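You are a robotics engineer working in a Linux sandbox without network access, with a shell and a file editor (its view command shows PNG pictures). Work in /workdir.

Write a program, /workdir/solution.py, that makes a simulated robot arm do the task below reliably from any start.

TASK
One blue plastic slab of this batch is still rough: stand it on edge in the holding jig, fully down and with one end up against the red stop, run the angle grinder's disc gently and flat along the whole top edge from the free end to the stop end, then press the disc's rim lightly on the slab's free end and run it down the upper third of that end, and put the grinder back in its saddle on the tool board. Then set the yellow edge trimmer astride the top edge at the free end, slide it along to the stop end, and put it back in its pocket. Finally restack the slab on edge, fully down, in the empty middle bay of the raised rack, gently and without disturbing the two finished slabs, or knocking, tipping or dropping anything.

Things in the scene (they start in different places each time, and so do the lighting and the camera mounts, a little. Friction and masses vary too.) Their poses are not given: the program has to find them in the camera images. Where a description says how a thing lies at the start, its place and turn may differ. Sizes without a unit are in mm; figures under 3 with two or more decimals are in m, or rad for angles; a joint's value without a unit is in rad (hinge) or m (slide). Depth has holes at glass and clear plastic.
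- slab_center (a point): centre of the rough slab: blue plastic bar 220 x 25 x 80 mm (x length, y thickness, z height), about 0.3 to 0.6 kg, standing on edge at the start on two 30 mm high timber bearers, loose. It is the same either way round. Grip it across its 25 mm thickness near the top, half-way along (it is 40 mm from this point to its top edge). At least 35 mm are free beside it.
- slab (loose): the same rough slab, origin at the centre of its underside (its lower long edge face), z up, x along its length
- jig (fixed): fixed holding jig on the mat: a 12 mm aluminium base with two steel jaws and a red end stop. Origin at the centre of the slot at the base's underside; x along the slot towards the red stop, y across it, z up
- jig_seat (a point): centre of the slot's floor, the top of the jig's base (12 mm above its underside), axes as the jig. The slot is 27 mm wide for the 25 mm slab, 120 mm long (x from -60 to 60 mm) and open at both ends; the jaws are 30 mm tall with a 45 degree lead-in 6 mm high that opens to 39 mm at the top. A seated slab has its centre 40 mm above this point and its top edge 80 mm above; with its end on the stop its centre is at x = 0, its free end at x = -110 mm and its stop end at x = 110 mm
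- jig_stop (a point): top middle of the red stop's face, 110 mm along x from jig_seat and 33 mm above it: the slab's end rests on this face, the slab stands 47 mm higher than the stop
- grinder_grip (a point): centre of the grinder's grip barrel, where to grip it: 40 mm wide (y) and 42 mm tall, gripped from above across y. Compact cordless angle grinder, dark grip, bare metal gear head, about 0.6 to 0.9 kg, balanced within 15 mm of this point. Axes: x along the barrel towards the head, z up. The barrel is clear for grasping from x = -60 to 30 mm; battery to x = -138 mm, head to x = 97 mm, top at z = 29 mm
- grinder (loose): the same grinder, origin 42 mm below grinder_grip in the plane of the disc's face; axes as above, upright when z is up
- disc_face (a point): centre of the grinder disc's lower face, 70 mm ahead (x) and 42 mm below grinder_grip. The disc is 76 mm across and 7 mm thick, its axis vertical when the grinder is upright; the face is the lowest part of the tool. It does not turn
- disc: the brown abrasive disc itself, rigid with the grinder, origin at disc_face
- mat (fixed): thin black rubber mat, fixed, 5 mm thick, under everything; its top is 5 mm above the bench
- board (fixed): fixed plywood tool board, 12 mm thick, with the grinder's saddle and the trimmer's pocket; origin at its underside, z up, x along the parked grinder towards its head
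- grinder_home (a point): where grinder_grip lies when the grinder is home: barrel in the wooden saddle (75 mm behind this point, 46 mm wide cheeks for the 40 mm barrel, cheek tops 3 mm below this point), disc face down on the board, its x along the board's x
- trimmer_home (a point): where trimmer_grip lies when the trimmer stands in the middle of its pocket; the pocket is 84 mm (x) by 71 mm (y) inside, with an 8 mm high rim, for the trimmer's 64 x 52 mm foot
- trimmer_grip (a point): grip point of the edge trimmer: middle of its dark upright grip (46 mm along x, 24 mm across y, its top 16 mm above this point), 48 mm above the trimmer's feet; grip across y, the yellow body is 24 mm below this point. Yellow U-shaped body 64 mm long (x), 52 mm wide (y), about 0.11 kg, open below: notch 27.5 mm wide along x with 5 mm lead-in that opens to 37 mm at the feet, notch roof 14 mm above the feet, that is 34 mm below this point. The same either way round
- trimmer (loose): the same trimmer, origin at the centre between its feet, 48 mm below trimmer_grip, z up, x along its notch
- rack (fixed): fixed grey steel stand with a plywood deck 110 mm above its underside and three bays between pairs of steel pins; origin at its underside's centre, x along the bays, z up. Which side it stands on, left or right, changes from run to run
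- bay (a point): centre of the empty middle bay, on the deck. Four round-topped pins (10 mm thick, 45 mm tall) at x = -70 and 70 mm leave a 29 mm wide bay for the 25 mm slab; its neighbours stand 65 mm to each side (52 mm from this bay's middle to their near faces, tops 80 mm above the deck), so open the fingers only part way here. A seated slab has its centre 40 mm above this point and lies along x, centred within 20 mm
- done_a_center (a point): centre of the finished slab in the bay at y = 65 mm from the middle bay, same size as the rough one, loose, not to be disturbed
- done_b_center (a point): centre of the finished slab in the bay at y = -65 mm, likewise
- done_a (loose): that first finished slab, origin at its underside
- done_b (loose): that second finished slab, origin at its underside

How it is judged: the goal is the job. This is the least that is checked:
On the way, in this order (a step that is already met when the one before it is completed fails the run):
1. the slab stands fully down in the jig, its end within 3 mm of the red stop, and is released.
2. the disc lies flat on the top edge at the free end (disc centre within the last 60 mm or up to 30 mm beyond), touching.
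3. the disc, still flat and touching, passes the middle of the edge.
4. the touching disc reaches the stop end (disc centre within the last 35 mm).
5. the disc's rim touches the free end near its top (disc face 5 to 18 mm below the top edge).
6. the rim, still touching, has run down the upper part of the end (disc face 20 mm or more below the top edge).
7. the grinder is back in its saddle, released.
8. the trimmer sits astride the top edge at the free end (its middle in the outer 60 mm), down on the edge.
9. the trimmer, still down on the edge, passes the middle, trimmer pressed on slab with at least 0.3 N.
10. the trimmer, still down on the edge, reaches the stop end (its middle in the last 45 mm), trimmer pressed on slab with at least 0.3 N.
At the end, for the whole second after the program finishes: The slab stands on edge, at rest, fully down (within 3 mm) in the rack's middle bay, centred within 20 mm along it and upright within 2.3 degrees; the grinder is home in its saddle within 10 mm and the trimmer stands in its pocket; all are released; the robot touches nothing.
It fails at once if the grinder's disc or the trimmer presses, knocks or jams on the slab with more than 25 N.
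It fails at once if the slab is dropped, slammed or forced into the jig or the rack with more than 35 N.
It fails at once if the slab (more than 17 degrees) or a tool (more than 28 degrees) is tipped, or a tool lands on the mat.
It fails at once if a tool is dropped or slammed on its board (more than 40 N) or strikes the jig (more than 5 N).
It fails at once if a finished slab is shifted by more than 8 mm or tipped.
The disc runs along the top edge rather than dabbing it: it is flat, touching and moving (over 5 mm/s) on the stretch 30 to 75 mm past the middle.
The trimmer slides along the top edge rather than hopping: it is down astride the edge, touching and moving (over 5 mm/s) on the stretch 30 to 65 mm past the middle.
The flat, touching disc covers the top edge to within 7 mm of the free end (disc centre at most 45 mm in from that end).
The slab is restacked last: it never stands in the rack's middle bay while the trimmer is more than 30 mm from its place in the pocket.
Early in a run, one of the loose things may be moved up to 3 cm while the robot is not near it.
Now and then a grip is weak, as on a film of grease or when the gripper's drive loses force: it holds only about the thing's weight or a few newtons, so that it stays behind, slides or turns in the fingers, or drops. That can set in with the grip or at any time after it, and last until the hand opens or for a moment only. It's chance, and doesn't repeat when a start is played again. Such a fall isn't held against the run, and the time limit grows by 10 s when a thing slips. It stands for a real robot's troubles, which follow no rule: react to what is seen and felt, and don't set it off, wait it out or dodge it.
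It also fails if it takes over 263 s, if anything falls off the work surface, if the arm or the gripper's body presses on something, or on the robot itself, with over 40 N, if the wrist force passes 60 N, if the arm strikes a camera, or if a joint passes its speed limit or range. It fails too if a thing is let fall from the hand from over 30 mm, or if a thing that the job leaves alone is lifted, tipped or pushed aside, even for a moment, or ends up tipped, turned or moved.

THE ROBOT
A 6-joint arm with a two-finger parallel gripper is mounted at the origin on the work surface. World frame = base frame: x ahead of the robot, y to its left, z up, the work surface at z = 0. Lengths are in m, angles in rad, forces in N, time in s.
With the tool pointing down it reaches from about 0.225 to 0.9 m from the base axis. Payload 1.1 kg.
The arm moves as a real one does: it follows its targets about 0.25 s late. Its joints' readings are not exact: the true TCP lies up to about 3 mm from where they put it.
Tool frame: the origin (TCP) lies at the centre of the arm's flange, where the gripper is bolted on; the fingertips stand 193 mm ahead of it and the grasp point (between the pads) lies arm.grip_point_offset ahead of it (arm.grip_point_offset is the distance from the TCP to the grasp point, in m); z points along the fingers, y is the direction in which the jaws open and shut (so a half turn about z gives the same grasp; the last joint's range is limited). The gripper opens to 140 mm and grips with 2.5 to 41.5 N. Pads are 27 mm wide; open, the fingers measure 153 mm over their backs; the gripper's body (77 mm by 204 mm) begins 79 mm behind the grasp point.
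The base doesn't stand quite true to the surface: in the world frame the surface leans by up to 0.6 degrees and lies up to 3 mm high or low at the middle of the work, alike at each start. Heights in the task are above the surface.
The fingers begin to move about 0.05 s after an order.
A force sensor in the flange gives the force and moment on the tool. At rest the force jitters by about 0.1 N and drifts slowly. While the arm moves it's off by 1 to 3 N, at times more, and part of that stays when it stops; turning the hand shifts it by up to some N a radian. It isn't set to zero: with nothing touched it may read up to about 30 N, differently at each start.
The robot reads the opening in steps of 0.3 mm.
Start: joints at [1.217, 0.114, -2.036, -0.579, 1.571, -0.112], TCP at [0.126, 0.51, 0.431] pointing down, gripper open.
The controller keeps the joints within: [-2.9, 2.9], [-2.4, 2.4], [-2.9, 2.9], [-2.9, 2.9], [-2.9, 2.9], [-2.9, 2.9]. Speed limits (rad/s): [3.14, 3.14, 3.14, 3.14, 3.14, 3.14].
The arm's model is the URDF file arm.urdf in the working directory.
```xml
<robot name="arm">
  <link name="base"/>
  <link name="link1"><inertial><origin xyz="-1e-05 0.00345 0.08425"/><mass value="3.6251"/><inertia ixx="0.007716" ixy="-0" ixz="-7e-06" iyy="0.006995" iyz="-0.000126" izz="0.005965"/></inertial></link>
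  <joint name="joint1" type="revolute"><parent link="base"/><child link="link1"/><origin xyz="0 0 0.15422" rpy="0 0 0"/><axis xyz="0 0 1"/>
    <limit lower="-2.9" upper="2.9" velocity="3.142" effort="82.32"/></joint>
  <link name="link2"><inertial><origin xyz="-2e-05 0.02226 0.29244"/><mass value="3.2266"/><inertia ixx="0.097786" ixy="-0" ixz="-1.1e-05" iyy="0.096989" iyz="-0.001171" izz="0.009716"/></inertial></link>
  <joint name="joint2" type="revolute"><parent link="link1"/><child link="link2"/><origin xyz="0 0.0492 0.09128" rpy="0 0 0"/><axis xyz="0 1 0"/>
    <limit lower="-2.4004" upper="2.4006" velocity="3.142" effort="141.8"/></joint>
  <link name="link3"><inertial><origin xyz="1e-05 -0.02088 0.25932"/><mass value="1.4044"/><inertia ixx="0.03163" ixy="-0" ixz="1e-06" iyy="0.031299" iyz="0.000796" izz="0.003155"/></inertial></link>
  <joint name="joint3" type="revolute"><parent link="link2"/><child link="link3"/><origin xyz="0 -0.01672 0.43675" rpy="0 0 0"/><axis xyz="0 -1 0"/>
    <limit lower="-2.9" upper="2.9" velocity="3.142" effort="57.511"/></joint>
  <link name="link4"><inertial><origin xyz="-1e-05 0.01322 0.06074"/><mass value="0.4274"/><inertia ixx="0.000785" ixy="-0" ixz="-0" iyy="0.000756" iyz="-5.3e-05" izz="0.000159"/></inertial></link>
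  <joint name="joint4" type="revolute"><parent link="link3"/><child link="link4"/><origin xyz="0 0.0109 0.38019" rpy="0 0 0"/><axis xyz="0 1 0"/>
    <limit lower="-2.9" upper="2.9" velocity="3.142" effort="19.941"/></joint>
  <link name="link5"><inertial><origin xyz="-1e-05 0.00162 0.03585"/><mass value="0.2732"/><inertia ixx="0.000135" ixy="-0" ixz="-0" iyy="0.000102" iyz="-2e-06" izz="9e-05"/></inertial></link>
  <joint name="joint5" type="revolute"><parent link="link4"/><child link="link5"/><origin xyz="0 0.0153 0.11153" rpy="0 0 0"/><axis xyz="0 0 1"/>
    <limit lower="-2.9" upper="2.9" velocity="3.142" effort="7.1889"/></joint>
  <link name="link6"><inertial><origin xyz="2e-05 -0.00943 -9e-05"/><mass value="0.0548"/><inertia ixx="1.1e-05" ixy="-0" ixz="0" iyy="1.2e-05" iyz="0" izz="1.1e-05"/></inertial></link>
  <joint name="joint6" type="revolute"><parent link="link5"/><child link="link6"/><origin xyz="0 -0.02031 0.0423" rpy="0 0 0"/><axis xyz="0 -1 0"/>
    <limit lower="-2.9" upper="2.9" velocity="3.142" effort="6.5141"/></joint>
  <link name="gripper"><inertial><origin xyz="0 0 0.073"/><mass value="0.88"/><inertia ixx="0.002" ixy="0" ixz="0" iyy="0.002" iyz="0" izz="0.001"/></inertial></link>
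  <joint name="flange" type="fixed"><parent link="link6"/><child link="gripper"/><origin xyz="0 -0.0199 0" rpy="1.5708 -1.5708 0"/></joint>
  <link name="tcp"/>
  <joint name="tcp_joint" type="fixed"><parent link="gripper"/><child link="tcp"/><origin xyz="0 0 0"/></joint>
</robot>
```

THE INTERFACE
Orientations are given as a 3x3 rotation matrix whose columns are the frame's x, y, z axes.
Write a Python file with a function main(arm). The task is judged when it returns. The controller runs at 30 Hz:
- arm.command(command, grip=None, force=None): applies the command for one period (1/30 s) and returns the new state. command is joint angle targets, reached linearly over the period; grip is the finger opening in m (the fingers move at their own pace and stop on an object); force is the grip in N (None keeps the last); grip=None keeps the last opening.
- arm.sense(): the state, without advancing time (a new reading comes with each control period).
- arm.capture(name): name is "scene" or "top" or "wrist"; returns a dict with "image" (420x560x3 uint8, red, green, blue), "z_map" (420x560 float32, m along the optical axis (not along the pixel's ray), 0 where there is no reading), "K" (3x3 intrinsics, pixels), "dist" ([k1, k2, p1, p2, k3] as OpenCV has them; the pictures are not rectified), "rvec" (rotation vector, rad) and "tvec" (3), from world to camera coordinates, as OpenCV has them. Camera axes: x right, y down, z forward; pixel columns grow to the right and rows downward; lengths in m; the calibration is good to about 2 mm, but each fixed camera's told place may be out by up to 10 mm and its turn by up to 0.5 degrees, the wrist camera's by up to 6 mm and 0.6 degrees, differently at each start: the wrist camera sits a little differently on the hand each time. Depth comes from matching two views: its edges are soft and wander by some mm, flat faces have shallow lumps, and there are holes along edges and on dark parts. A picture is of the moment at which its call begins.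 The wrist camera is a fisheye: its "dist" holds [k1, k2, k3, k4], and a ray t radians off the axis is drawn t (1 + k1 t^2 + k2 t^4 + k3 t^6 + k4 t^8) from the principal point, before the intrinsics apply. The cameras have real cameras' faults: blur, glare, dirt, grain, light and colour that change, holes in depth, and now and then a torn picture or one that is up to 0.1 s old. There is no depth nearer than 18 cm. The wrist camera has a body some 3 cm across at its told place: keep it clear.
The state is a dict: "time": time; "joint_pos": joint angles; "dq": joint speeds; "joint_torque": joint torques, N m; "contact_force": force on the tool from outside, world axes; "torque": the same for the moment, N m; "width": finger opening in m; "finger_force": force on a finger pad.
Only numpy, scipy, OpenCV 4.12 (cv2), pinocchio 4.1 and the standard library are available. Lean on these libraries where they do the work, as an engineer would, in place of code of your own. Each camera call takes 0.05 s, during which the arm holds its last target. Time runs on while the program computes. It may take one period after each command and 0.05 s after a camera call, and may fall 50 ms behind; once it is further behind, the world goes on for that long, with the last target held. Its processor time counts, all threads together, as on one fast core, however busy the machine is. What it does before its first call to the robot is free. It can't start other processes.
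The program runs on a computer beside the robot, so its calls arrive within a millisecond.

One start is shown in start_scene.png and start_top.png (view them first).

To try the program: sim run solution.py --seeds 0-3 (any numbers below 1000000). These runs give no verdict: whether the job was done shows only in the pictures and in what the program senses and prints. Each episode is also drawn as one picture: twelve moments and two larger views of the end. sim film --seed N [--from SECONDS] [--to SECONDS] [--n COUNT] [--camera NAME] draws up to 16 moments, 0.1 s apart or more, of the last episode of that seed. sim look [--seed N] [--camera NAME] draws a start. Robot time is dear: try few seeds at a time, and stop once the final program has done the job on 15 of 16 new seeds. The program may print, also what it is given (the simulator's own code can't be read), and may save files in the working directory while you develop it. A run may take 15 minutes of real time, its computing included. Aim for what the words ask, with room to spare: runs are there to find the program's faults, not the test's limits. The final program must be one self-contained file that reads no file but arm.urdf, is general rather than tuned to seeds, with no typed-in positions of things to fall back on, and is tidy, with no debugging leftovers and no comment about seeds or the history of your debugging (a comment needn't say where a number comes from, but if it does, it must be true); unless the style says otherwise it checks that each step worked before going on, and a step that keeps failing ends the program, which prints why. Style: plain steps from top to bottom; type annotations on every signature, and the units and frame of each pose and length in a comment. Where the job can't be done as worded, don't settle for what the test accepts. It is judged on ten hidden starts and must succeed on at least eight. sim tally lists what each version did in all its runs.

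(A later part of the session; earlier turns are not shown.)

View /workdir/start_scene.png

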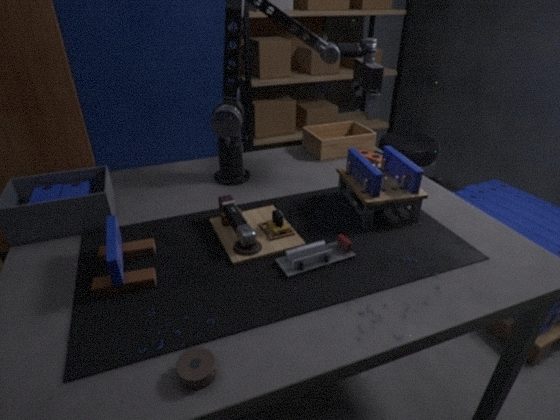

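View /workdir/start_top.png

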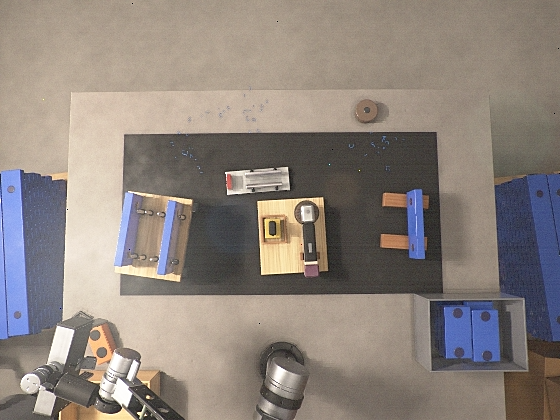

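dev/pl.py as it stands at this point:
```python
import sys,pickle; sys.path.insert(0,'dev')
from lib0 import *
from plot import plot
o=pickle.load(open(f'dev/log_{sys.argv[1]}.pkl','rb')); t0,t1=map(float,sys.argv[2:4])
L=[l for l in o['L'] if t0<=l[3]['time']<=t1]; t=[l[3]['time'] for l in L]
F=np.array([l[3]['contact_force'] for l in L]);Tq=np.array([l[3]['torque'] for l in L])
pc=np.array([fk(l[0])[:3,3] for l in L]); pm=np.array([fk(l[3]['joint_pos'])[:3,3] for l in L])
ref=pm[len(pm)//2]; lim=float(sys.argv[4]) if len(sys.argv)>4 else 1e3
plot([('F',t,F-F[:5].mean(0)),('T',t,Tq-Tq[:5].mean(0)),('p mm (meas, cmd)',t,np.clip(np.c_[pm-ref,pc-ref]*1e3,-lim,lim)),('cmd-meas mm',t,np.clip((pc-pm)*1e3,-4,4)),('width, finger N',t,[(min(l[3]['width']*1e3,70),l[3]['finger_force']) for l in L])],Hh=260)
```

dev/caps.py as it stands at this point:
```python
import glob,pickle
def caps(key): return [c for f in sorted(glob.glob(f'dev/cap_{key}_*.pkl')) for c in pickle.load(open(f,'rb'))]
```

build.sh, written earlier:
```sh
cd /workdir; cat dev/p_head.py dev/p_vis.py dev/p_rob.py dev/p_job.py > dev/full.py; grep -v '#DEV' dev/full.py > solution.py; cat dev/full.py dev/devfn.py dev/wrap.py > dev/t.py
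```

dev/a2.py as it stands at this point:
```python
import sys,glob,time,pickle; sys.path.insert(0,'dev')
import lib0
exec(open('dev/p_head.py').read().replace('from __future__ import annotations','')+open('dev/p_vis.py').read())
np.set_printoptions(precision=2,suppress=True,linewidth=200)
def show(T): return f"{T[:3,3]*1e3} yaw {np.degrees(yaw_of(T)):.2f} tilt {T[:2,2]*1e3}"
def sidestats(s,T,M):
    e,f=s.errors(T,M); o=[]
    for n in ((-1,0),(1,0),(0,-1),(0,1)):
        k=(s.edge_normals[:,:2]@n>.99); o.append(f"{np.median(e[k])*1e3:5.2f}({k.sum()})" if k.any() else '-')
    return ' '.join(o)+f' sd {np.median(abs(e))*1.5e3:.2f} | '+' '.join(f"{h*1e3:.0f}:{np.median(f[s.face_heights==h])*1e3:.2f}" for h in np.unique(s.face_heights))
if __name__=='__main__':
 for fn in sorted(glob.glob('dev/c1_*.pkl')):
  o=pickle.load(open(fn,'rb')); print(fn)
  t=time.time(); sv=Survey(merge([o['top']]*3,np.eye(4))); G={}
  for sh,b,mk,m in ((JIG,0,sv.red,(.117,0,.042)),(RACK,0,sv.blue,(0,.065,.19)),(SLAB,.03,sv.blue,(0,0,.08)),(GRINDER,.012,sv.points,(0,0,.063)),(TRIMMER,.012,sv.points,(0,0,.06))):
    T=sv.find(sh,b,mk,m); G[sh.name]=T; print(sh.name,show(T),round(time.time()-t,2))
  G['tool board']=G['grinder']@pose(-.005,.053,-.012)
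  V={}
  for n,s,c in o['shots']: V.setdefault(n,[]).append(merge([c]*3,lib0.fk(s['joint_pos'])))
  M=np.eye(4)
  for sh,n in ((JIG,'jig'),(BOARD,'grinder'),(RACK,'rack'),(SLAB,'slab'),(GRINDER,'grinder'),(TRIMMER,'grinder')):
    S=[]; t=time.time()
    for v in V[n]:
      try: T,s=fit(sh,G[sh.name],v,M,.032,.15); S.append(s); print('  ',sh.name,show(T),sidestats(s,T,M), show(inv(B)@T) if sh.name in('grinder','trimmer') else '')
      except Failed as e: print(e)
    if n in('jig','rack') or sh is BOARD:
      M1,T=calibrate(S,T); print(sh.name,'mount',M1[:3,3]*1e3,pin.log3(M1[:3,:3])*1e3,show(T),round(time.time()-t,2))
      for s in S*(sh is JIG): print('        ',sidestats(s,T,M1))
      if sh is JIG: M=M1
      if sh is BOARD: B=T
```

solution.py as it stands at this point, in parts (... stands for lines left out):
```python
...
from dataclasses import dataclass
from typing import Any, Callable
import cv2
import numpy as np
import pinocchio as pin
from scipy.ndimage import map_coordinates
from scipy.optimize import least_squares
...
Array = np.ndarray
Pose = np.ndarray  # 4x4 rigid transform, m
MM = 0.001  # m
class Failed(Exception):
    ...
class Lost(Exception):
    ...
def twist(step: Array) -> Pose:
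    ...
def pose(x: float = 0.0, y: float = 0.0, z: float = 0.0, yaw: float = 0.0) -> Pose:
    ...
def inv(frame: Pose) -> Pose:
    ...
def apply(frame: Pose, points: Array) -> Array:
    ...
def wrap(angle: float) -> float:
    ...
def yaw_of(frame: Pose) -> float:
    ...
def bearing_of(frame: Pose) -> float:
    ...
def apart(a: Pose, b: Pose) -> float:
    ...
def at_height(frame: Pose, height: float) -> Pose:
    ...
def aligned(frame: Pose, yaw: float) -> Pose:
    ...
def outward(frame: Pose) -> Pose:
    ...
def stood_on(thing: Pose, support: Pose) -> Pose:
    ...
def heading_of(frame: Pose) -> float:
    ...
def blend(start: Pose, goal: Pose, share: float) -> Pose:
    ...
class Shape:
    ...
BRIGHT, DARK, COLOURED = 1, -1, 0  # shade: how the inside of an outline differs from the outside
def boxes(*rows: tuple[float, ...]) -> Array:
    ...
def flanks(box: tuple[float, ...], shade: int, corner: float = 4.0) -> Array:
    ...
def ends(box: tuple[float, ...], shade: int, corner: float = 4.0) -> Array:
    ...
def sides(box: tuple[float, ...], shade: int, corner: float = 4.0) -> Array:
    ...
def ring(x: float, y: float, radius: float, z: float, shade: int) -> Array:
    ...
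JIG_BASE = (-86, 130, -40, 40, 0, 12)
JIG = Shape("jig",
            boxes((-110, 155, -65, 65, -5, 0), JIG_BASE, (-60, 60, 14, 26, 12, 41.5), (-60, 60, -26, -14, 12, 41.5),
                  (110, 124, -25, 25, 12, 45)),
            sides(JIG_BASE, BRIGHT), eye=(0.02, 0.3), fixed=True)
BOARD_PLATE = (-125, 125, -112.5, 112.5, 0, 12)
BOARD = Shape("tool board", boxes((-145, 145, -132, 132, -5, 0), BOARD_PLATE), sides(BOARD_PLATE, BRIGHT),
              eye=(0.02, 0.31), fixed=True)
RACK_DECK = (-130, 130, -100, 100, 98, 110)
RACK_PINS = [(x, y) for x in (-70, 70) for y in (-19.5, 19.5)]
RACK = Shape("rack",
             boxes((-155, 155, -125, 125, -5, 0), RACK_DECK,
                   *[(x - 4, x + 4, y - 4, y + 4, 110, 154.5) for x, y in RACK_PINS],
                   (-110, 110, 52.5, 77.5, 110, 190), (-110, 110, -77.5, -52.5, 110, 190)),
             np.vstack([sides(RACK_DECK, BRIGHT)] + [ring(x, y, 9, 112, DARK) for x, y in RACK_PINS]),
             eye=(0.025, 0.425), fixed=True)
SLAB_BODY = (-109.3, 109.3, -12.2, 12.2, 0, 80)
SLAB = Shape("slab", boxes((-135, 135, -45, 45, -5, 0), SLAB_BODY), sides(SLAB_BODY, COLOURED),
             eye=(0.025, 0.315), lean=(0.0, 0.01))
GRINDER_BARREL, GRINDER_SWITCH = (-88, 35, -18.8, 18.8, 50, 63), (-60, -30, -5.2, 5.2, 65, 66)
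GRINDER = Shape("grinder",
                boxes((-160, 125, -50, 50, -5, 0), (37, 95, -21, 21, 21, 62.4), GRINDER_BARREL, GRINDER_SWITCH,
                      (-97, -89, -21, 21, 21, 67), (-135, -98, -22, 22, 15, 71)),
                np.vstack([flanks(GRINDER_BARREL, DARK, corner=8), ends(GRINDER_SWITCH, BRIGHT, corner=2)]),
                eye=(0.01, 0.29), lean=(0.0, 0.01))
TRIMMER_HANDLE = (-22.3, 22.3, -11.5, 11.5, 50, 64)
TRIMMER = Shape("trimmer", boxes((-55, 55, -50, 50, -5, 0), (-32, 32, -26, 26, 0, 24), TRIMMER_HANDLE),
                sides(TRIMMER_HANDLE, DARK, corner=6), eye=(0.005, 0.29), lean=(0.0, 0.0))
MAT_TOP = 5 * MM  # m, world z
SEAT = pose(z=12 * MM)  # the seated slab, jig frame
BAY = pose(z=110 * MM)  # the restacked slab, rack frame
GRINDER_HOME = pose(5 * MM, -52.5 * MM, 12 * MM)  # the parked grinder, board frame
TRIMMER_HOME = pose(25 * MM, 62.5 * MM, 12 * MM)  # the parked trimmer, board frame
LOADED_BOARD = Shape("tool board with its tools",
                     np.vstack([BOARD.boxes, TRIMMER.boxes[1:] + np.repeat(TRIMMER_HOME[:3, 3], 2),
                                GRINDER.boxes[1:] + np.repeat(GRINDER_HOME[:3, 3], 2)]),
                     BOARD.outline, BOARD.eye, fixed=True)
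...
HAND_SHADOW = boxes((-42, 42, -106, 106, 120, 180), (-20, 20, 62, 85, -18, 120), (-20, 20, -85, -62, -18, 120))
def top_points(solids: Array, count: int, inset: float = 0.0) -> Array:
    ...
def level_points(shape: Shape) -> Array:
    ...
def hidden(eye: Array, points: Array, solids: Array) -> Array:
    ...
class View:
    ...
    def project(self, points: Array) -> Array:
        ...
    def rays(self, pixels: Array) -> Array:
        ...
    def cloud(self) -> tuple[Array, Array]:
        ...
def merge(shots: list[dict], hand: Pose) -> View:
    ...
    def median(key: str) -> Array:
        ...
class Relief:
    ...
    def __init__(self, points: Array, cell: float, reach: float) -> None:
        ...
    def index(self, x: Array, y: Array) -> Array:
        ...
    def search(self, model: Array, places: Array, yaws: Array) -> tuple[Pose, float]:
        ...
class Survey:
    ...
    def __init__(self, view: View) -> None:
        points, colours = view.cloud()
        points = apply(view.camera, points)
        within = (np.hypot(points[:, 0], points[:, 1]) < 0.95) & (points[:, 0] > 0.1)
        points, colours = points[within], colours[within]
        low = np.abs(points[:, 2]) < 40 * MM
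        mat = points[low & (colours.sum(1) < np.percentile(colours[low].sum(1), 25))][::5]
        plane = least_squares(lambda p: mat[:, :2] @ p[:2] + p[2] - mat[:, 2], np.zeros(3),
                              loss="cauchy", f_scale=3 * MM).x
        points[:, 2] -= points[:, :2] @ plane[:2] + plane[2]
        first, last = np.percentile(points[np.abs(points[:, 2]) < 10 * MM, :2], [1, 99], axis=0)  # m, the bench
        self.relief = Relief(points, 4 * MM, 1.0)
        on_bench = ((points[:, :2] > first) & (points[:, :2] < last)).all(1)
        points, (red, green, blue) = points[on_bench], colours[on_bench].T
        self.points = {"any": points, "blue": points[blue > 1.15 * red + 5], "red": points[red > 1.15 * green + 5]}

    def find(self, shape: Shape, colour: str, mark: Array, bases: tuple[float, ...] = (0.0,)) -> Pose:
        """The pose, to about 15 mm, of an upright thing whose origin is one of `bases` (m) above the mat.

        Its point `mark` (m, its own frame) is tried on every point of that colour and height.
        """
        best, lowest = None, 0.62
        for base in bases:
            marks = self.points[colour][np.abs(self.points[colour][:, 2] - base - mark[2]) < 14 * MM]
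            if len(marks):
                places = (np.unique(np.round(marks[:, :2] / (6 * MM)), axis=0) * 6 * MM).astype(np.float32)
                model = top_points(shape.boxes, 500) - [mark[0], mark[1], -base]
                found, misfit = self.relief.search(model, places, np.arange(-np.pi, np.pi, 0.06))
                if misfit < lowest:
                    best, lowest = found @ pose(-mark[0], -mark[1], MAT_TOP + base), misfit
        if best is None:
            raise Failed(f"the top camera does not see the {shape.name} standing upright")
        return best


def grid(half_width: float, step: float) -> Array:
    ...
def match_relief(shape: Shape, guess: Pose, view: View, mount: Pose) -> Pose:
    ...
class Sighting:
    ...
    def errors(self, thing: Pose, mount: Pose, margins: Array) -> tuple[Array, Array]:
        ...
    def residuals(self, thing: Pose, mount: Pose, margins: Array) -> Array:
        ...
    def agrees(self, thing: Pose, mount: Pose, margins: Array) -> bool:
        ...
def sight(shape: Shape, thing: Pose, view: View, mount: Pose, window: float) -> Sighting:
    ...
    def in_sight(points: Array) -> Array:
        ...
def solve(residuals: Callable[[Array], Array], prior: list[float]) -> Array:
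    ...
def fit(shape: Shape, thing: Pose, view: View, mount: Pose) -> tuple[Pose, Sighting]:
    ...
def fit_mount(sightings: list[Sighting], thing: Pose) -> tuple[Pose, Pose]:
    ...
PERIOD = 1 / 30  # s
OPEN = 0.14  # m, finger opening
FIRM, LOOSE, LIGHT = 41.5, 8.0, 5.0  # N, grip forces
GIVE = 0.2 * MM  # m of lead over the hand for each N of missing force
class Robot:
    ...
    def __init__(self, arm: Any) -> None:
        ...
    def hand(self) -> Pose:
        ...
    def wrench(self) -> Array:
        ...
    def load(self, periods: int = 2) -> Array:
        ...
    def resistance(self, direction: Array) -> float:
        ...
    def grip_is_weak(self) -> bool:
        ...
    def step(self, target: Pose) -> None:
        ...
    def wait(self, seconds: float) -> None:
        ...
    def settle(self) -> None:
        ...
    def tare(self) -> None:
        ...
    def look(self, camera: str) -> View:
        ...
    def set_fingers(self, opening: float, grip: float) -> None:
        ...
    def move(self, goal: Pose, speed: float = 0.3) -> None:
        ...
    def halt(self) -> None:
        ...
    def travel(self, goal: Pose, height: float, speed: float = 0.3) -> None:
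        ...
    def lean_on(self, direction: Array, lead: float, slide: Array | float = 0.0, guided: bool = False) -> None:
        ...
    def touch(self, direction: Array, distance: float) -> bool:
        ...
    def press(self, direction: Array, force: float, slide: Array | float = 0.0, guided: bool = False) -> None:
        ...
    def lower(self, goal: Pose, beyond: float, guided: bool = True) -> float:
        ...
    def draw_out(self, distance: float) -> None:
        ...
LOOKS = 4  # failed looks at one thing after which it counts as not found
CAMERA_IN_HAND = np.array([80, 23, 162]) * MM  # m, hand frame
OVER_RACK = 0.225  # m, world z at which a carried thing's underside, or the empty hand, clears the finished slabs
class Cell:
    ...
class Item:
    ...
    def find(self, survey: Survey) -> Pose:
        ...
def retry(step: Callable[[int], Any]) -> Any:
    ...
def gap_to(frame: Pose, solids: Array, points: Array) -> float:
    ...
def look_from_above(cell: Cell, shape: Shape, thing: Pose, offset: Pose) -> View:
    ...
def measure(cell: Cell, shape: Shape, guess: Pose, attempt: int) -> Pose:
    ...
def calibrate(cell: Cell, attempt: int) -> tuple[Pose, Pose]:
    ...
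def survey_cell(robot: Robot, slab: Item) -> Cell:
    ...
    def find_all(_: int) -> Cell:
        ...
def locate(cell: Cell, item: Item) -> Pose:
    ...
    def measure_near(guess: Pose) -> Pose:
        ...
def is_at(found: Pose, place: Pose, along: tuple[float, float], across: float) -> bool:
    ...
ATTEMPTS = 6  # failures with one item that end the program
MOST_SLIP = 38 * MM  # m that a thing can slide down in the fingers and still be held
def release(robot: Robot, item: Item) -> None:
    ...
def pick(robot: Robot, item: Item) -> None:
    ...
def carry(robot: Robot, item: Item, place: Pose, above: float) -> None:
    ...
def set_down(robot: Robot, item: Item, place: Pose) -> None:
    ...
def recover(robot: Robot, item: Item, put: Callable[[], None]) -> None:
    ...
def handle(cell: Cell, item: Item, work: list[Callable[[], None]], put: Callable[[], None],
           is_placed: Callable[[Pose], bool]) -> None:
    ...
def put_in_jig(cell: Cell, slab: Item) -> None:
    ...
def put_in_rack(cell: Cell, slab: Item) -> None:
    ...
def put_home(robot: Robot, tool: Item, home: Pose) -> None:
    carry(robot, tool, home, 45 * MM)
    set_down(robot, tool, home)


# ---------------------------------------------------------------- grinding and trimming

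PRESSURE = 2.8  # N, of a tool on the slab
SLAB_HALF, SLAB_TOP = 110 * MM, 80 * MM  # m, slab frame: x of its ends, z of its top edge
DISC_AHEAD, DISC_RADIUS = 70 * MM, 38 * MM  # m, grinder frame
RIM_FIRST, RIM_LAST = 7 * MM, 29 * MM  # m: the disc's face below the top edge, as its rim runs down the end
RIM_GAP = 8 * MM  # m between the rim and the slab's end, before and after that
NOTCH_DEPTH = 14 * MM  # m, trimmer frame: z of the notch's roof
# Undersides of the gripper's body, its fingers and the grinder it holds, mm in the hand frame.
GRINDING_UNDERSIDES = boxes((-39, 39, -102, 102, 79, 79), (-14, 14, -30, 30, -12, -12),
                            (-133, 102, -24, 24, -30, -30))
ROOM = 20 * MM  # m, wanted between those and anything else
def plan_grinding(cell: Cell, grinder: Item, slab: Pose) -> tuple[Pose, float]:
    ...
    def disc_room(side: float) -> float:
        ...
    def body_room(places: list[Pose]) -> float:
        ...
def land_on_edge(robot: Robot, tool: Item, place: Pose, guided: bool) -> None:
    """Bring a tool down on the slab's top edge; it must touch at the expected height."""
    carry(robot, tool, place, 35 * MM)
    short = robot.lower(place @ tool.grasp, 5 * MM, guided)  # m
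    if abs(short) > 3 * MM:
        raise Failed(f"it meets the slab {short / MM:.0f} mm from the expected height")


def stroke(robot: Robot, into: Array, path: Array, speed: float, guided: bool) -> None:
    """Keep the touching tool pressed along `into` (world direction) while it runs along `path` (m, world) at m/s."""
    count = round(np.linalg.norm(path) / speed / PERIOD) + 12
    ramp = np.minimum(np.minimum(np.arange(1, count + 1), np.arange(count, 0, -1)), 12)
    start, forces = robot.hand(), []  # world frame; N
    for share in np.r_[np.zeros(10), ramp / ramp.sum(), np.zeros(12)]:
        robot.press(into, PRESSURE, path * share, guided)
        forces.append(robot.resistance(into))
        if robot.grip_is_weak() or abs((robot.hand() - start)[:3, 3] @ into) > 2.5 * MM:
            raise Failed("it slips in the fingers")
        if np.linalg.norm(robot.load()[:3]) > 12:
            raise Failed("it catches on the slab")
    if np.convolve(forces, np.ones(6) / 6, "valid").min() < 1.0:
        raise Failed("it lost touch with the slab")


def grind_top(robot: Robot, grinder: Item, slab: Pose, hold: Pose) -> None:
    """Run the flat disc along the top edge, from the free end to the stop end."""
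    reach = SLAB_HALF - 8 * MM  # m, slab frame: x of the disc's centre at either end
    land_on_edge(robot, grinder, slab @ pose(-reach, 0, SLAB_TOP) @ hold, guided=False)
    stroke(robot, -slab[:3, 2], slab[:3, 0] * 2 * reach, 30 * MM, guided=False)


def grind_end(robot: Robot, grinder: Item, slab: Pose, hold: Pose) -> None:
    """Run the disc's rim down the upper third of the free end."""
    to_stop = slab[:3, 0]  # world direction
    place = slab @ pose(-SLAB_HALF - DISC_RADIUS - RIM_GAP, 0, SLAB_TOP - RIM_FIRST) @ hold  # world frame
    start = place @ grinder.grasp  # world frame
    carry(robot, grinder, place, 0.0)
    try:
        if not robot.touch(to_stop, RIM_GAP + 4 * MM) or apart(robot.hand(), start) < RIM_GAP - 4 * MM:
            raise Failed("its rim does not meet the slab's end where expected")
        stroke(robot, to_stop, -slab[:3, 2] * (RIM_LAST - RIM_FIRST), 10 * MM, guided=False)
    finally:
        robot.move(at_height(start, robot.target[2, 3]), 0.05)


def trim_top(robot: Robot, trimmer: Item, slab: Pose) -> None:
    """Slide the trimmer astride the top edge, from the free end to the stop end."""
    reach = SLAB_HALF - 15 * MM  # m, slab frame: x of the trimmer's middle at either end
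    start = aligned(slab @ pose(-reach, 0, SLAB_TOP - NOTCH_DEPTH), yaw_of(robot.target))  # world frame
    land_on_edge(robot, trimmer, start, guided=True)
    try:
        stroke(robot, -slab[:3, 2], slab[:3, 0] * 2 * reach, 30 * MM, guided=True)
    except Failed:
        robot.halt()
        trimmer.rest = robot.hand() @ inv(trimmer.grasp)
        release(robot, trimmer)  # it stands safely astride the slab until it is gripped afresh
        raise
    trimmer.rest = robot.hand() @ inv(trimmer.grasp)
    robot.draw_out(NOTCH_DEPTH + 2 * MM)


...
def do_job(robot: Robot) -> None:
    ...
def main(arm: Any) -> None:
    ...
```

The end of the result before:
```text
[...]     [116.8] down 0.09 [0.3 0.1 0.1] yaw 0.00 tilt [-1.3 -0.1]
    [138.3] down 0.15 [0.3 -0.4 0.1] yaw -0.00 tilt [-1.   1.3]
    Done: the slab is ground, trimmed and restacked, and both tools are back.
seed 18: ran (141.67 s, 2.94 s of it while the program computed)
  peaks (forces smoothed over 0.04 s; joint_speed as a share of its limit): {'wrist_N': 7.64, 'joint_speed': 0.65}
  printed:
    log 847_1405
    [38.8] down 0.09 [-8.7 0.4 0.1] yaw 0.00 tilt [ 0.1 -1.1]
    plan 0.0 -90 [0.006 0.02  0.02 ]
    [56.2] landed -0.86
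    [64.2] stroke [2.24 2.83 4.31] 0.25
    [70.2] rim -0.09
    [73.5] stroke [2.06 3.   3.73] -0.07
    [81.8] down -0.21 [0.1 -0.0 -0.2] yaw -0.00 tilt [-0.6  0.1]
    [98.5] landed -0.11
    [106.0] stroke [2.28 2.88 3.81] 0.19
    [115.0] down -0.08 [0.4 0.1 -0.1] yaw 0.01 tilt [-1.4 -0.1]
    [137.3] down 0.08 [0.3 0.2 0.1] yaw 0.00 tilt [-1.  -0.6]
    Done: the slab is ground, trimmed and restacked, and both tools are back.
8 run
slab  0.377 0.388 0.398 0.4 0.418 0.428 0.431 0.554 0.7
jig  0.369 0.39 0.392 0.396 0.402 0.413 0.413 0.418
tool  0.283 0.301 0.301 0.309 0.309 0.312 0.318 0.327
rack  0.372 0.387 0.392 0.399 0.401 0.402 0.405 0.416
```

```bash
cd /workdir; python dev/pl.py 984_739 100 109 2; cp dev/m.png dev/m2.png; python - <<'E'
import sys; sys.path.insert(0,'dev')
from caps import caps
import t,cv2,numpy as np
C=caps('1189_768'); rows=[]
for i in (0,3):
    v=t.merge([c[2] for c in C[i:i+3]],np.eye(4)); d=cv2.applyColorMap(np.clip((1.33-v.depth)/.25*255,0,255).astype(np.uint8),cv2.COLORMAP_TURBO); d[v.depth==0]=0
    rows.append(np.hstack([cv2.resize(x[140:340,40:300],None,fx=3,fy=3,interpolation=cv2.INTER_NEAREST) for x in (v.image[...,::-1].astype(np.uint8),d)]))
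cv2.imwrite('dev/m.png',np.vstack(rows))
E
grep -m8 -E "find slab|  slab " dev/out_11-18.txt
```

View /workdir/dev/m.png

View /workdir/dev/m2.png

```text
    find slab 0.03 0.7
    find slab 0.012 0.772
    find slab 0.0 0.716
    find slab 0.03 0.554
    find slab 0.012 0.78
    find slab 0.0 0.876
          slab [391.1 356.3 27.7] yaw 0.14 tilt [0.5 0.4] [-0.1   0.05] -0.0(12) -0.0(12) 0.1(30) 0.0(30) sd 0.37 n [24. 57.] 400
          slab [693.3 -18.2 12.4] yaw 87.51 tilt [0.8 3.2] [0.06 0.21] 0.0(12) 0.0(12) 0.0(21) 0.0(30) sd 0.23 n [24. 44.] 400
```

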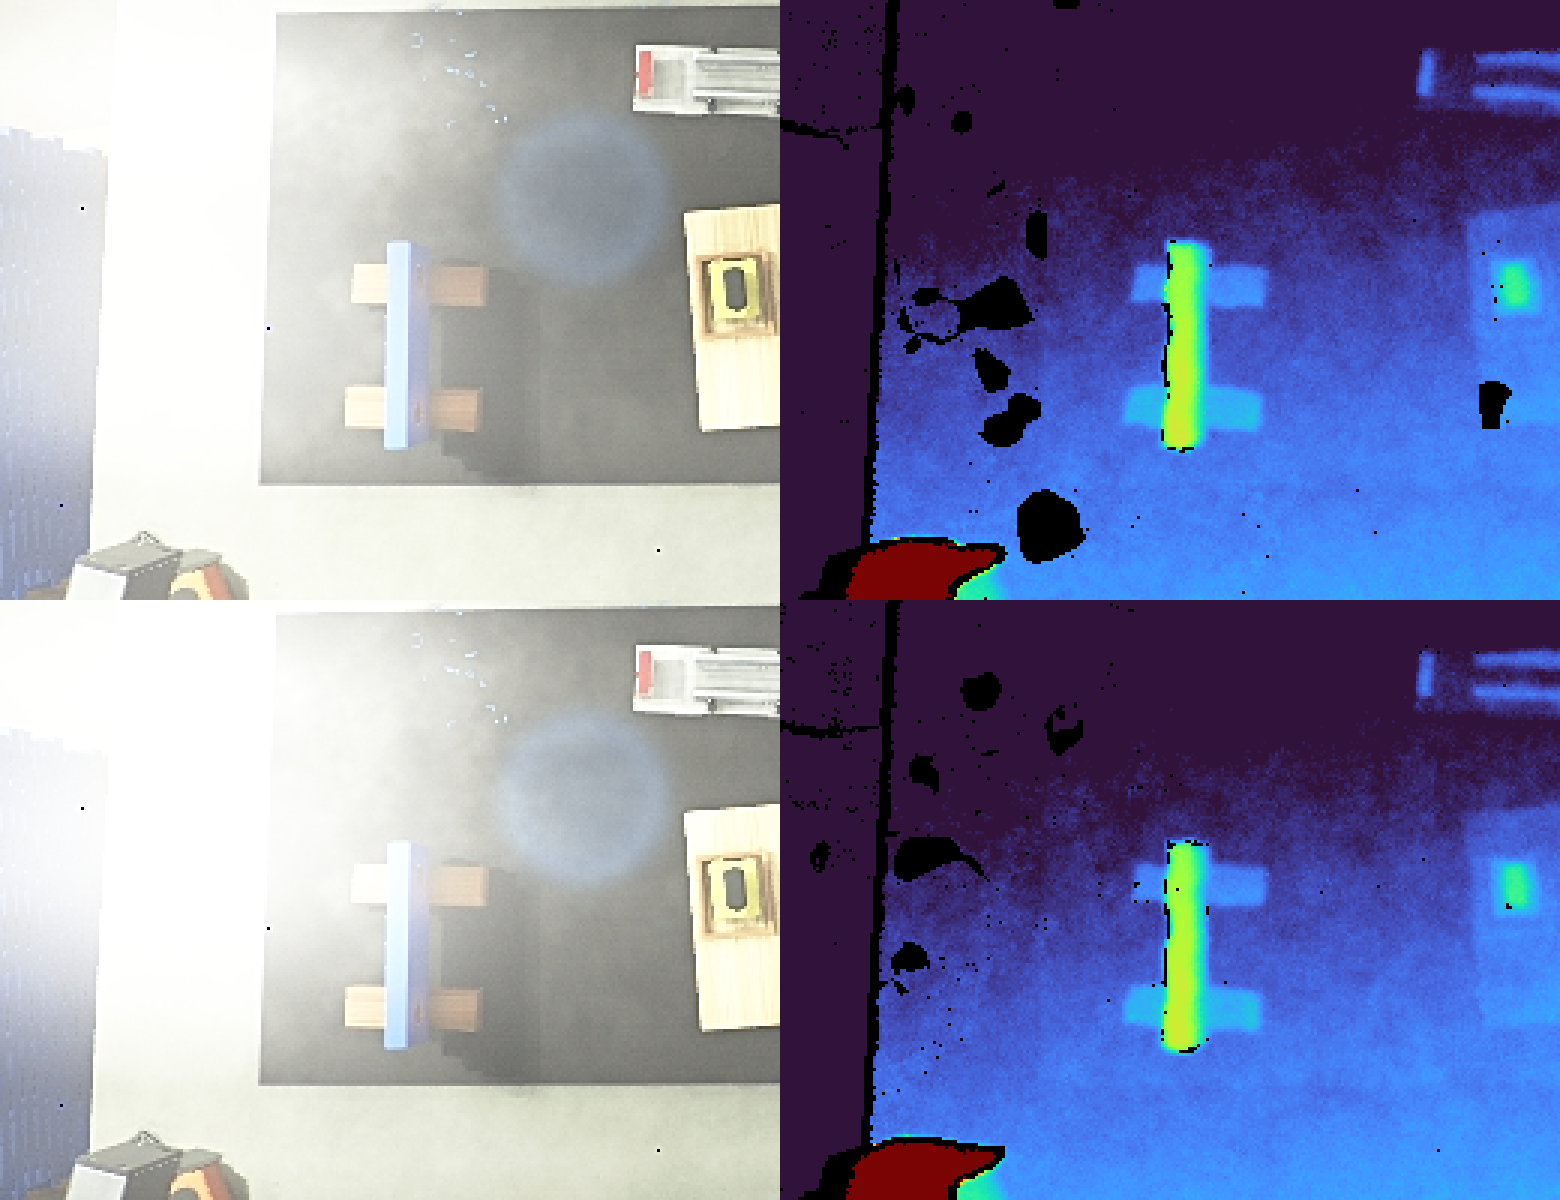

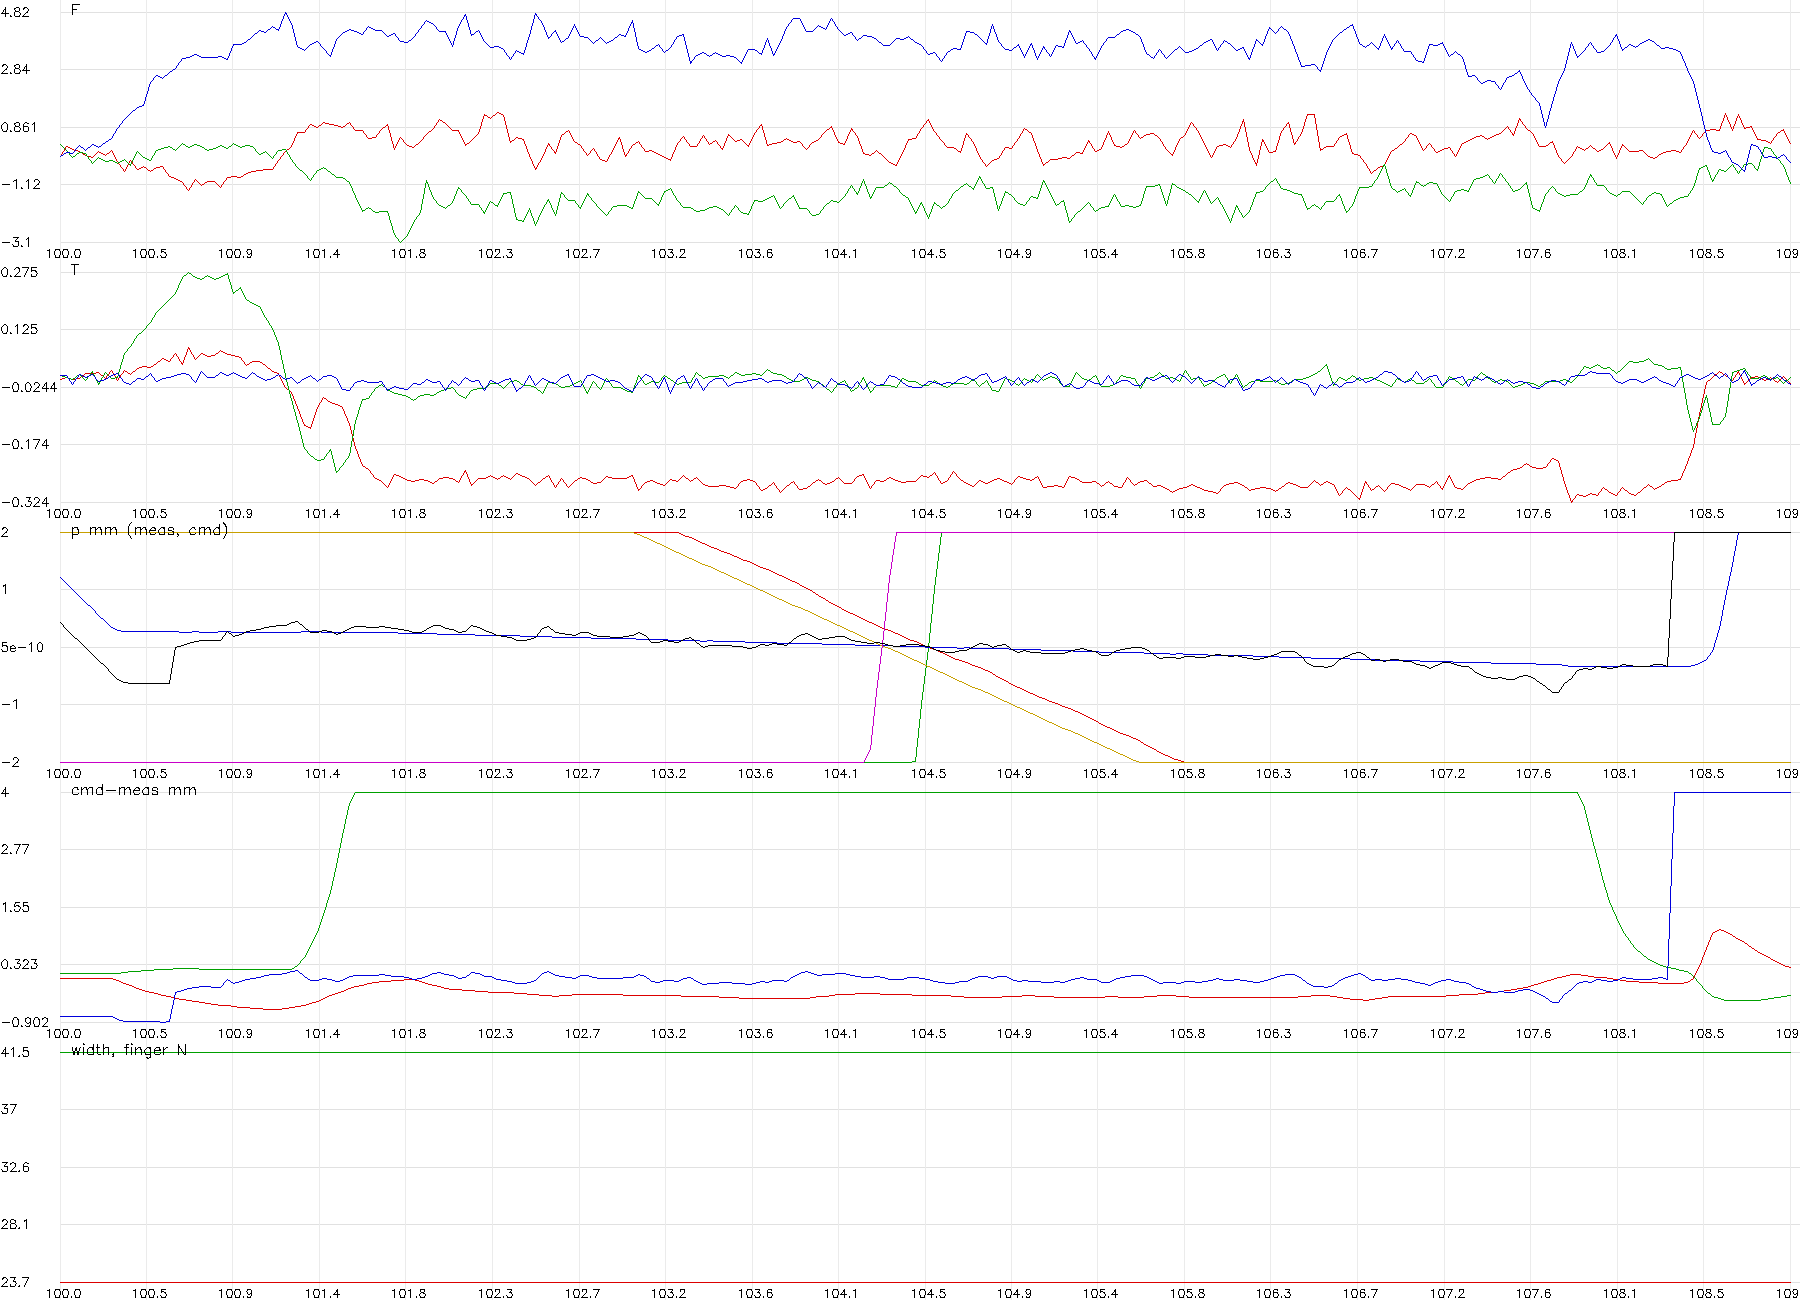

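```bash
cd /workdir; python - <<'E'
s=open('dev/p_vis.py').read()
a=s.index("        Its point `mark`"); b=s.index("        if best is None:")
s=s[:a]+'''        Its point `mark` (m, its own frame) is tried on every point of that colour and height,
        and on every point of that height if glare has washed the colour out.
        """
        best, lowest = None, 0.62
        for points in (self.points[name] for name in dict.fromkeys([colour, "any"])):
            for base in bases:
                marks = points[np.abs(points[:, 2] - base - mark[2]) < 14 * MM]
                if len(marks) and lowest > 0.45:
                    places = (np.unique(np.round(marks[:, :2] / (6 * MM)), axis=0) * 6 * MM).astype(np.float32)
                    model = top_points(shape.boxes, 500) - [mark[0], mark[1], -base]
                    found, misfit = self.relief.search(model, places, np.arange(-np.pi, np.pi, 0.06))
                    print("find", shape.name, base, round(misfit, 3))  #DEV
                    if misfit < lowest:
                        best, lowest = found @ pose(-mark[0], -mark[1], MAT_TOP + base), misfit
'''+s[b:]
s=s.replace("points[blue > 1.15 * red + 5]","points[blue > red + 12]").replace("points[red > 1.15 * green + 5]","points[red > green + 12]")
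open('dev/p_vis.py','w').write(s)
s=open('dev/p_job.py').read()
s=s.replace("PRESSURE = 2.8  # N, of a tool on the slab","DISC_FORCE, TRIMMER_FORCE = 2.8, 3.5  # N on the slab")
s=s.replace('''into: Array, path: Array, speed: float, guided: bool) -> None:
    """Keep the touching tool pressed along `into` (world direction) while it runs along `path` (m, world) at m/s."""''','''into: Array, force: float, path: Array, speed: float, guided: bool) -> None:
    """Press the tool with `force` (N) along `into` while it runs along `path` (m) at `speed` (m/s); world axes."""''').replace("into, PRESSURE,","into, force,")
s=s.replace("np.ones(6) / 6","np.ones(10) / 10")
s=s.replace("-slab[:3, 2], slab[:3, 0] * 2 * reach, 30 * MM, guided=False","-slab[:3, 2], DISC_FORCE, slab[:3, 0] * 2 * reach, 30 * MM, guided=False").replace("-slab[:3, 2], slab[:3, 0] * 2 * reach, 30 * MM, guided=True","-slab[:3, 2], TRIMMER_FORCE, slab[:3, 0] * 2 * reach, 30 * MM, guided=True").replace("to_stop, -slab","to_stop, DISC_FORCE, -slab")
open('dev/p_job.py','w').write(s)
E
sh dev/build.sh; python - <<'E' | grep -v ^find
import sys,glob,time; sys.path.insert(0,'dev')
from caps import caps
import t,numpy as np
for f in glob.glob('dev/log_*'):
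    C=caps(f[8:-4]); sv=t.Survey(t.merge([c[2] for c in C[:3]],np.eye(4))); o=[]
    for sh,col,m,b in ((t.SLAB,'blue',(0,0,.08),(.03,.012,0)),(t.JIG,'red',(.117,0,.042),(0,)),(t.RACK,'blue',(0,.065,.19),(0,))):
        t0=time.time(); A=sv.find(sh,col,np.array(m),b); t1=time.time(); B=sv.find(sh,'any',np.array(m),b); o.append(f"{sh.name} {t.apart(A,B)*1e3:.0f}mm {np.degrees(t.wrap(t.yaw_of(A)-t.yaw_of(B))):.0f}deg {t1-t0:.1f}/{time.time()-t1:.1f}s")
    print(f,t.show(sv.find(t.SLAB,'blue',np.array((0,0,.08)),(.03,.012,0))),o)
E
cat solution.py | sed -n '395,600p'; awk 'length>120' solution.py; wc -l solution.py
```

```text
dev/log_330_312.pkl [444.0 414.0 35.0] yaw 167.21 tilt [0. 0.] ['slab 0mm 0deg 0.3/1.5s', 'jig 0mm 0deg 0.4/1.0s', 'rack 0mm 0deg 0.3/0.3s']
dev/log_1189_768.pkl [372.0 354.0 35.0] yaw -180.00 tilt [0. 0.] ['slab 0mm 0deg 0.2/1.4s', 'jig 0mm 0deg 0.2/0.9s', 'rack 0mm 0deg 0.3/0.3s']
dev/log_653_1971.pkl [486.0 -390.0 35.0] yaw 174.09 tilt [0. 0.] ['slab 0mm 0deg 0.2/1.4s', 'jig 0mm 0deg 0.4/0.8s', 'rack 0mm 0deg 0.3/0.3s']
dev/log_407_3454.pkl [450.0 -420.0 35.0] yaw 160.34 tilt [0. 0.] ['slab 0mm 0deg 0.2/1.3s', 'jig 0mm 0deg 0.3/0.8s', 'rack 0mm 0deg 0.2/0.3s']
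dev/log_984_739.pkl [378.0 -432.0 35.0] yaw -173.12 tilt [0. 0.] ['slab 0mm 0deg 0.2/1.3s', 'jig 0mm 0deg 0.3/0.8s', 'rack 0mm 0deg 0.3/0.3s']
dev/log_1978_266.pkl [444.0 270.0 35.0] yaw -11.55 tilt [0. 0.] ['slab 0mm 0deg 0.2/1.2s', 'jig 0mm 0deg 0.3/0.7s', 'rack 0mm 0deg 0.2/0.2s']
dev/log_883_215.pkl [504.0 -408.0 35.0] yaw -180.00 tilt [0. 0.] ['slab 0mm 0deg 0.2/1.2s', 'jig 0mm 0deg 0.4/0.6s', 'rack 0mm 0deg 0.2/0.2s']
dev/log_847_1405.pkl [498.0 -324.0 35.0] yaw 177.53 tilt [0. 0.] ['slab 0mm 0deg 0.2/1.1s', 'jig 0mm 0deg 0.3/0.7s', 'rack 0mm 0deg 0.2/0.2s']
        return bool(on_ends >= 6 and on_flanks >= 20 and (np.abs(faces) < 2 * MM).sum() >= 40)


def sight(shape: Shape, thing: Pose, view: View, mount: Pose, window: float) -> Sighting:
    """Measure the outline and the faces within `window` (m) of where the pose `thing` puts them."""
    camera = inv(thing) @ view.camera @ mount  # the thing's frame
    eye, to_camera, to_hand = camera[:3, 3], inv(camera), inv(view.hand) @ thing

    def in_sight(points: Array) -> Array:
        pixels = view.project(apply(to_camera, points))
        return ((np.abs(pixels - view.matrix[:2, 2]) < 190).all(1) & ~hidden(eye, points, shape.boxes[1:])
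                & ~hidden(apply(to_hand, eye), apply(to_hand, points), HAND_SHADOW))

    # A side face in view shows two edges close together, so only upper edges that hide their side are used.
    line = shape.outline
    points, normals = line[:, [0, 1, 5]], np.c_[line[:, 2:4], np.zeros(len(line))]  # m, the thing's frame
    side_width = ((eye - points) * normals).sum(1) * (line[:, 5] - line[:, 4]) / (eye[2] - line[:, 5])  # m
    seen = (side_width < 1 * MM) & in_sight(points + 2 * MM * normals) & in_sight(points)
    points, normals, shade = points[seen], normals[seen], line[seen, 6:]
    tops = level_points(shape)
    tops = tops[in_sight(tops)]
    if len(points) < 20 or len(tops) < 20:
        raise Failed(f"the {shape.name} is out of the wrist camera's sight")

    # Each edge lies where the picture changes most along its normal.
    offsets = np.arange(-window - 1 * MM, window + 1.1 * MM, 0.25 * MM)  # m along the normal
    pixels = view.project(apply(to_camera, points[:, None] + offsets[:, None] * normals[:, None]))
    profile = np.stack([map_coordinates(view.image[..., k], pixels.T[::-1], order=1) for k in range(3)], -1)
    profile = profile.reshape(len(points), len(offsets), 3)
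    step = profile[:, :-8] - profile[:, 8:]
    contrast = np.where(shade == COLOURED, np.abs(step).mean(2), shade * step.mean(2))
    peak, at = contrast.max(1), contrast.argmax(1)
    near_peak = np.abs(np.arange(contrast.shape[1]) - at[:, None]) <= 6
    weights = np.maximum(contrast - 0.7 * peak[:, None], 1e-9) * near_peak
    shift = weights @ offsets[4:-4] / weights.sum(1)  # m along the normal
    good = (peak > 8) & (at > 0) & (at < contrast.shape[1] - 1)
    edges = apply(to_camera, points + shift[:, None] * normals)

    pixels = np.round(view.project(apply(to_camera, tops))).astype(int)
    faces = view.rays(pixels) * view.depth[pixels[:, 1], pixels[:, 0], None]  # m, camera frame
    level = np.abs(apply(camera, faces)[:, 2] - tops[:, 2]) < window + 1 * MM
    return Sighting(view.camera, edges[good], points[good], normals[good], faces[level], tops[level, 2])


def solve(residuals: Callable[[Array], Array], prior: list[float]) -> Array:
    """Robust least squares from zero; `prior` is how far each unknown is expected to be from zero."""
    result = least_squares(lambda u: np.r_[residuals(u * prior), 0.3 * u], np.zeros(len(prior)),
                           loss="cauchy", max_nfev=25)
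    return result.x * prior


def fit(shape: Shape, thing: Pose, view: View, mount: Pose) -> tuple[Pose, Sighting]:
    """Refine a thing's pose in one wrist picture."""
    for window in (4 * MM, 3.5 * MM, 3 * MM):
        seen = sight(shape, thing, view, mount, window)
        found = solve(lambda u: seen.residuals(thing @ twist(u), mount, u[6:]),
                      [3 * MM, 3 * MM, 3 * MM, *shape.lean, 0.03, 0.3 * MM, 0.3 * MM])
        thing = thing @ twist(found)
    if not seen.agrees(thing, mount, found[6:]):
        raise Failed(f"the {shape.name} does not match its shape in the wrist picture")
    return thing, seen


def fit_mount(sightings: list[Sighting], thing: Pose) -> tuple[Pose, Pose]:
    """The wrist camera's mounting error (camera frame), and the pose of a fixed thing seen from several sides."""
    found = solve(lambda u: np.concatenate([s.residuals(thing @ twist(u[6:]), twist(u), u[12:]) for s in sightings]),
                  [3 * MM] * 3 + [0.006] * 3 + [20 * MM] * 3 + [0.03] * 3 + [0.3 * MM] * 2)
    mount, thing = twist(found), thing @ twist(found[6:])
    if not all(s.agrees(thing, mount, found[12:]) for s in sightings):
        raise Failed("the wrist camera's views do not agree with each other")
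    return mount, thing


# ---------------------------------------------------------------- the robot
# The hand frame has its origin at the grasp point, z up when the fingers point down,
# y along the jaws' travel and x towards the wrist camera.

PERIOD = 1 / 30  # s
OPEN = 0.14  # m, finger opening
FIRM, LOOSE, LIGHT = 41.5, 8.0, 5.0  # N, grip forces
GIVE = 0.2 * MM  # m of lead over the hand for each N of missing force


class Robot:
    """Moves the hand and reads its senses.

    The arm pushes ever harder while its target lies beyond an obstacle, so in contact the target
    is kept a small lead ahead of where the hand really is.
    """

    def __init__(self, arm: Any) -> None:
        self.arm = arm
        self.model = pin.buildModelFromUrdf("arm.urdf")
        self.data = self.model.createData()
        self.tcp = self.model.getFrameId("tcp")
        self.hand_in_tcp = pose(z=arm.grip_point_offset) @ np.diag([1.0, -1.0, -1.0, 1.0])  # tool frame
        self.state = arm.sense()
        self.joints = np.array(self.state["joint_pos"], float)  # rad, last commanded
        self.target = self.hand()  # world frame, last commanded
        self.opening, self.grip = OPEN, FIRM  # m, N
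        self.held_width: float | None = None  # m, the opening while a thing is held
        self.readings = [self.wrench()]
        self.zero = self.wrench()

    def hand(self) -> Pose:
        """Where the joints' readings put the hand."""
        pin.framesForwardKinematics(self.model, self.data, np.array(self.state["joint_pos"], float))
        return self.data.oMf[self.tcp].homogeneous @ self.hand_in_tcp

    def wrench(self) -> Array:
        """Force (N) and moment about the flange (N m), world axes."""
        return np.r_[self.state["contact_force"], self.state["torque"]]

    def load(self, periods: int = 2) -> Array:
        """The wrench since the last tare, averaged over some periods."""
        return np.mean(self.readings[-periods:], 0) - self.zero

    def resistance(self, direction: Array) -> float:
        """Force (N) against a world direction since the last tare."""
        return float(-self.load()[:3] @ direction)

    def grip_is_weak(self) -> bool:
        return self.state["finger_force"] < 0.75 * self.grip

    def step(self, target: Pose) -> None:
        """Command a hand pose for one period."""
        goal, joints = pin.SE3(target @ inv(self.hand_in_tcp)), self.joints.copy()
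        for _ in range(10):
            pin.framesForwardKinematics(self.model, self.data, joints)
            error = pin.log6(self.data.oMf[self.tcp].actInv(goal)).vector
            if np.linalg.norm(error) < 1e-6:
                break
            joints += np.linalg.solve(pin.computeFrameJacobian(self.model, self.data, joints, self.tcp), error)
        if (np.abs(joints - self.joints).max() > 2.9 * PERIOD
                or (np.abs(joints) > self.model.upperPositionLimit - 0.02).any()):
            raise Failed("the arm cannot reach the pose")
        self.joints, self.target = joints, target
        self.state = self.arm.command(joints, grip=self.opening, force=self.grip)
        self.readings = self.readings[-9:] + [self.wrench()]
        if self.held_width is not None and self.state["width"] < self.held_width - 4 * MM:
            self.opening, self.held_width = self.held_width + 20 * MM, None
            raise Failed("it slipped out of the fingers")

    def wait(self, seconds: float) -> None:
        for _ in range(round(seconds / PERIOD)):
            self.step(self.target)

    def settle(self) -> None:
        """Wait until the arm has caught up with its target."""
        self.wait(0.15)
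        for _ in range(45):
            before = self.hand()
            self.step(self.target)
            change = np.abs(self.hand() - before)
            if change[:3, :3].max() < 1.5e-4 and change[:3, 3].max() < 0.05 * MM:
                return

    def tare(self) -> None:
        self.settle()
        self.wait(0.2)
        self.zero = np.mean(self.readings[-7:], 0)

    def look(self, camera: str) -> View:
        self.settle()
        return merge([self.arm.capture(camera) for _ in range(3)], self.hand())

    def set_fingers(self, opening: float, grip: float) -> None:
        """Order an opening (m) and a grip force (N), and wait until the fingers stand still."""
        self.opening, self.grip, self.held_width = opening, grip, None
        self.wait(0.15)
        widths: list[float] = []
        while len(widths) < 5 or (np.ptp(widths[-5:]) > 0.35 * MM and len(widths) < 120):
            self.step(self.target)
            widths.append(self.state["width"])

    def move(self, goal: Pose, speed: float = 0.3) -> None:
        """Move through free space in a straight line, at a mean `speed` (m/s)."""
        start = self.target
        cruise = float(np.linalg.norm((goal - start)[:3, 3])) / speed  # s
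        seconds = max(0.2, cruise, np.sqrt(cruise), abs(heading_of(goal) - heading_of(start)) / 1.2)
        count = int(np.ceil(seconds / PERIOD))
        for k in range(1, count + 1):
            self.step(blend(start, goal, (1 - np.cos(np.pi * k / count)) / 2))
            if np.linalg.norm(self.load()[:3] + self.zero[:3] - self.readings[0][:3]) > 16:
                raise Failed("the hand bumped into something")

    def halt(self) -> None:
        """Bring the target back to where the hand is, which takes the force out of a bump."""
        start, goal = self.target, self.hand()  # world frame
        for share in np.linspace(0.1, 1, 10):
            self.step(blend(start, goal, share))
        self.wait(0.35)

    def travel(self, goal: Pose, height: float, speed: float = 0.3) -> None:
        """Rise to `height` (m, world z), cross over and come down on the goal."""
        height = max(height, goal[2, 3])
        if self.target[2, 3] < height - 2 * MM:
            self.move(at_height(self.target, height), speed)
        self.move(at_height(goal, height), speed)
        if goal[2, 3] < height:
            self.move(goal, speed)

    def lean_on(self, direction: Array, lead: float, slide: Array | float = 0.0, guided: bool = False) -> None:
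        """For one period, aim `lead` (m) ahead of the hand along a world direction and shift by `slide` (m, world).

        A `guided` hand also gives way across the jaws and in yaw, so that a slot can steer it.
1069 solution.py
```

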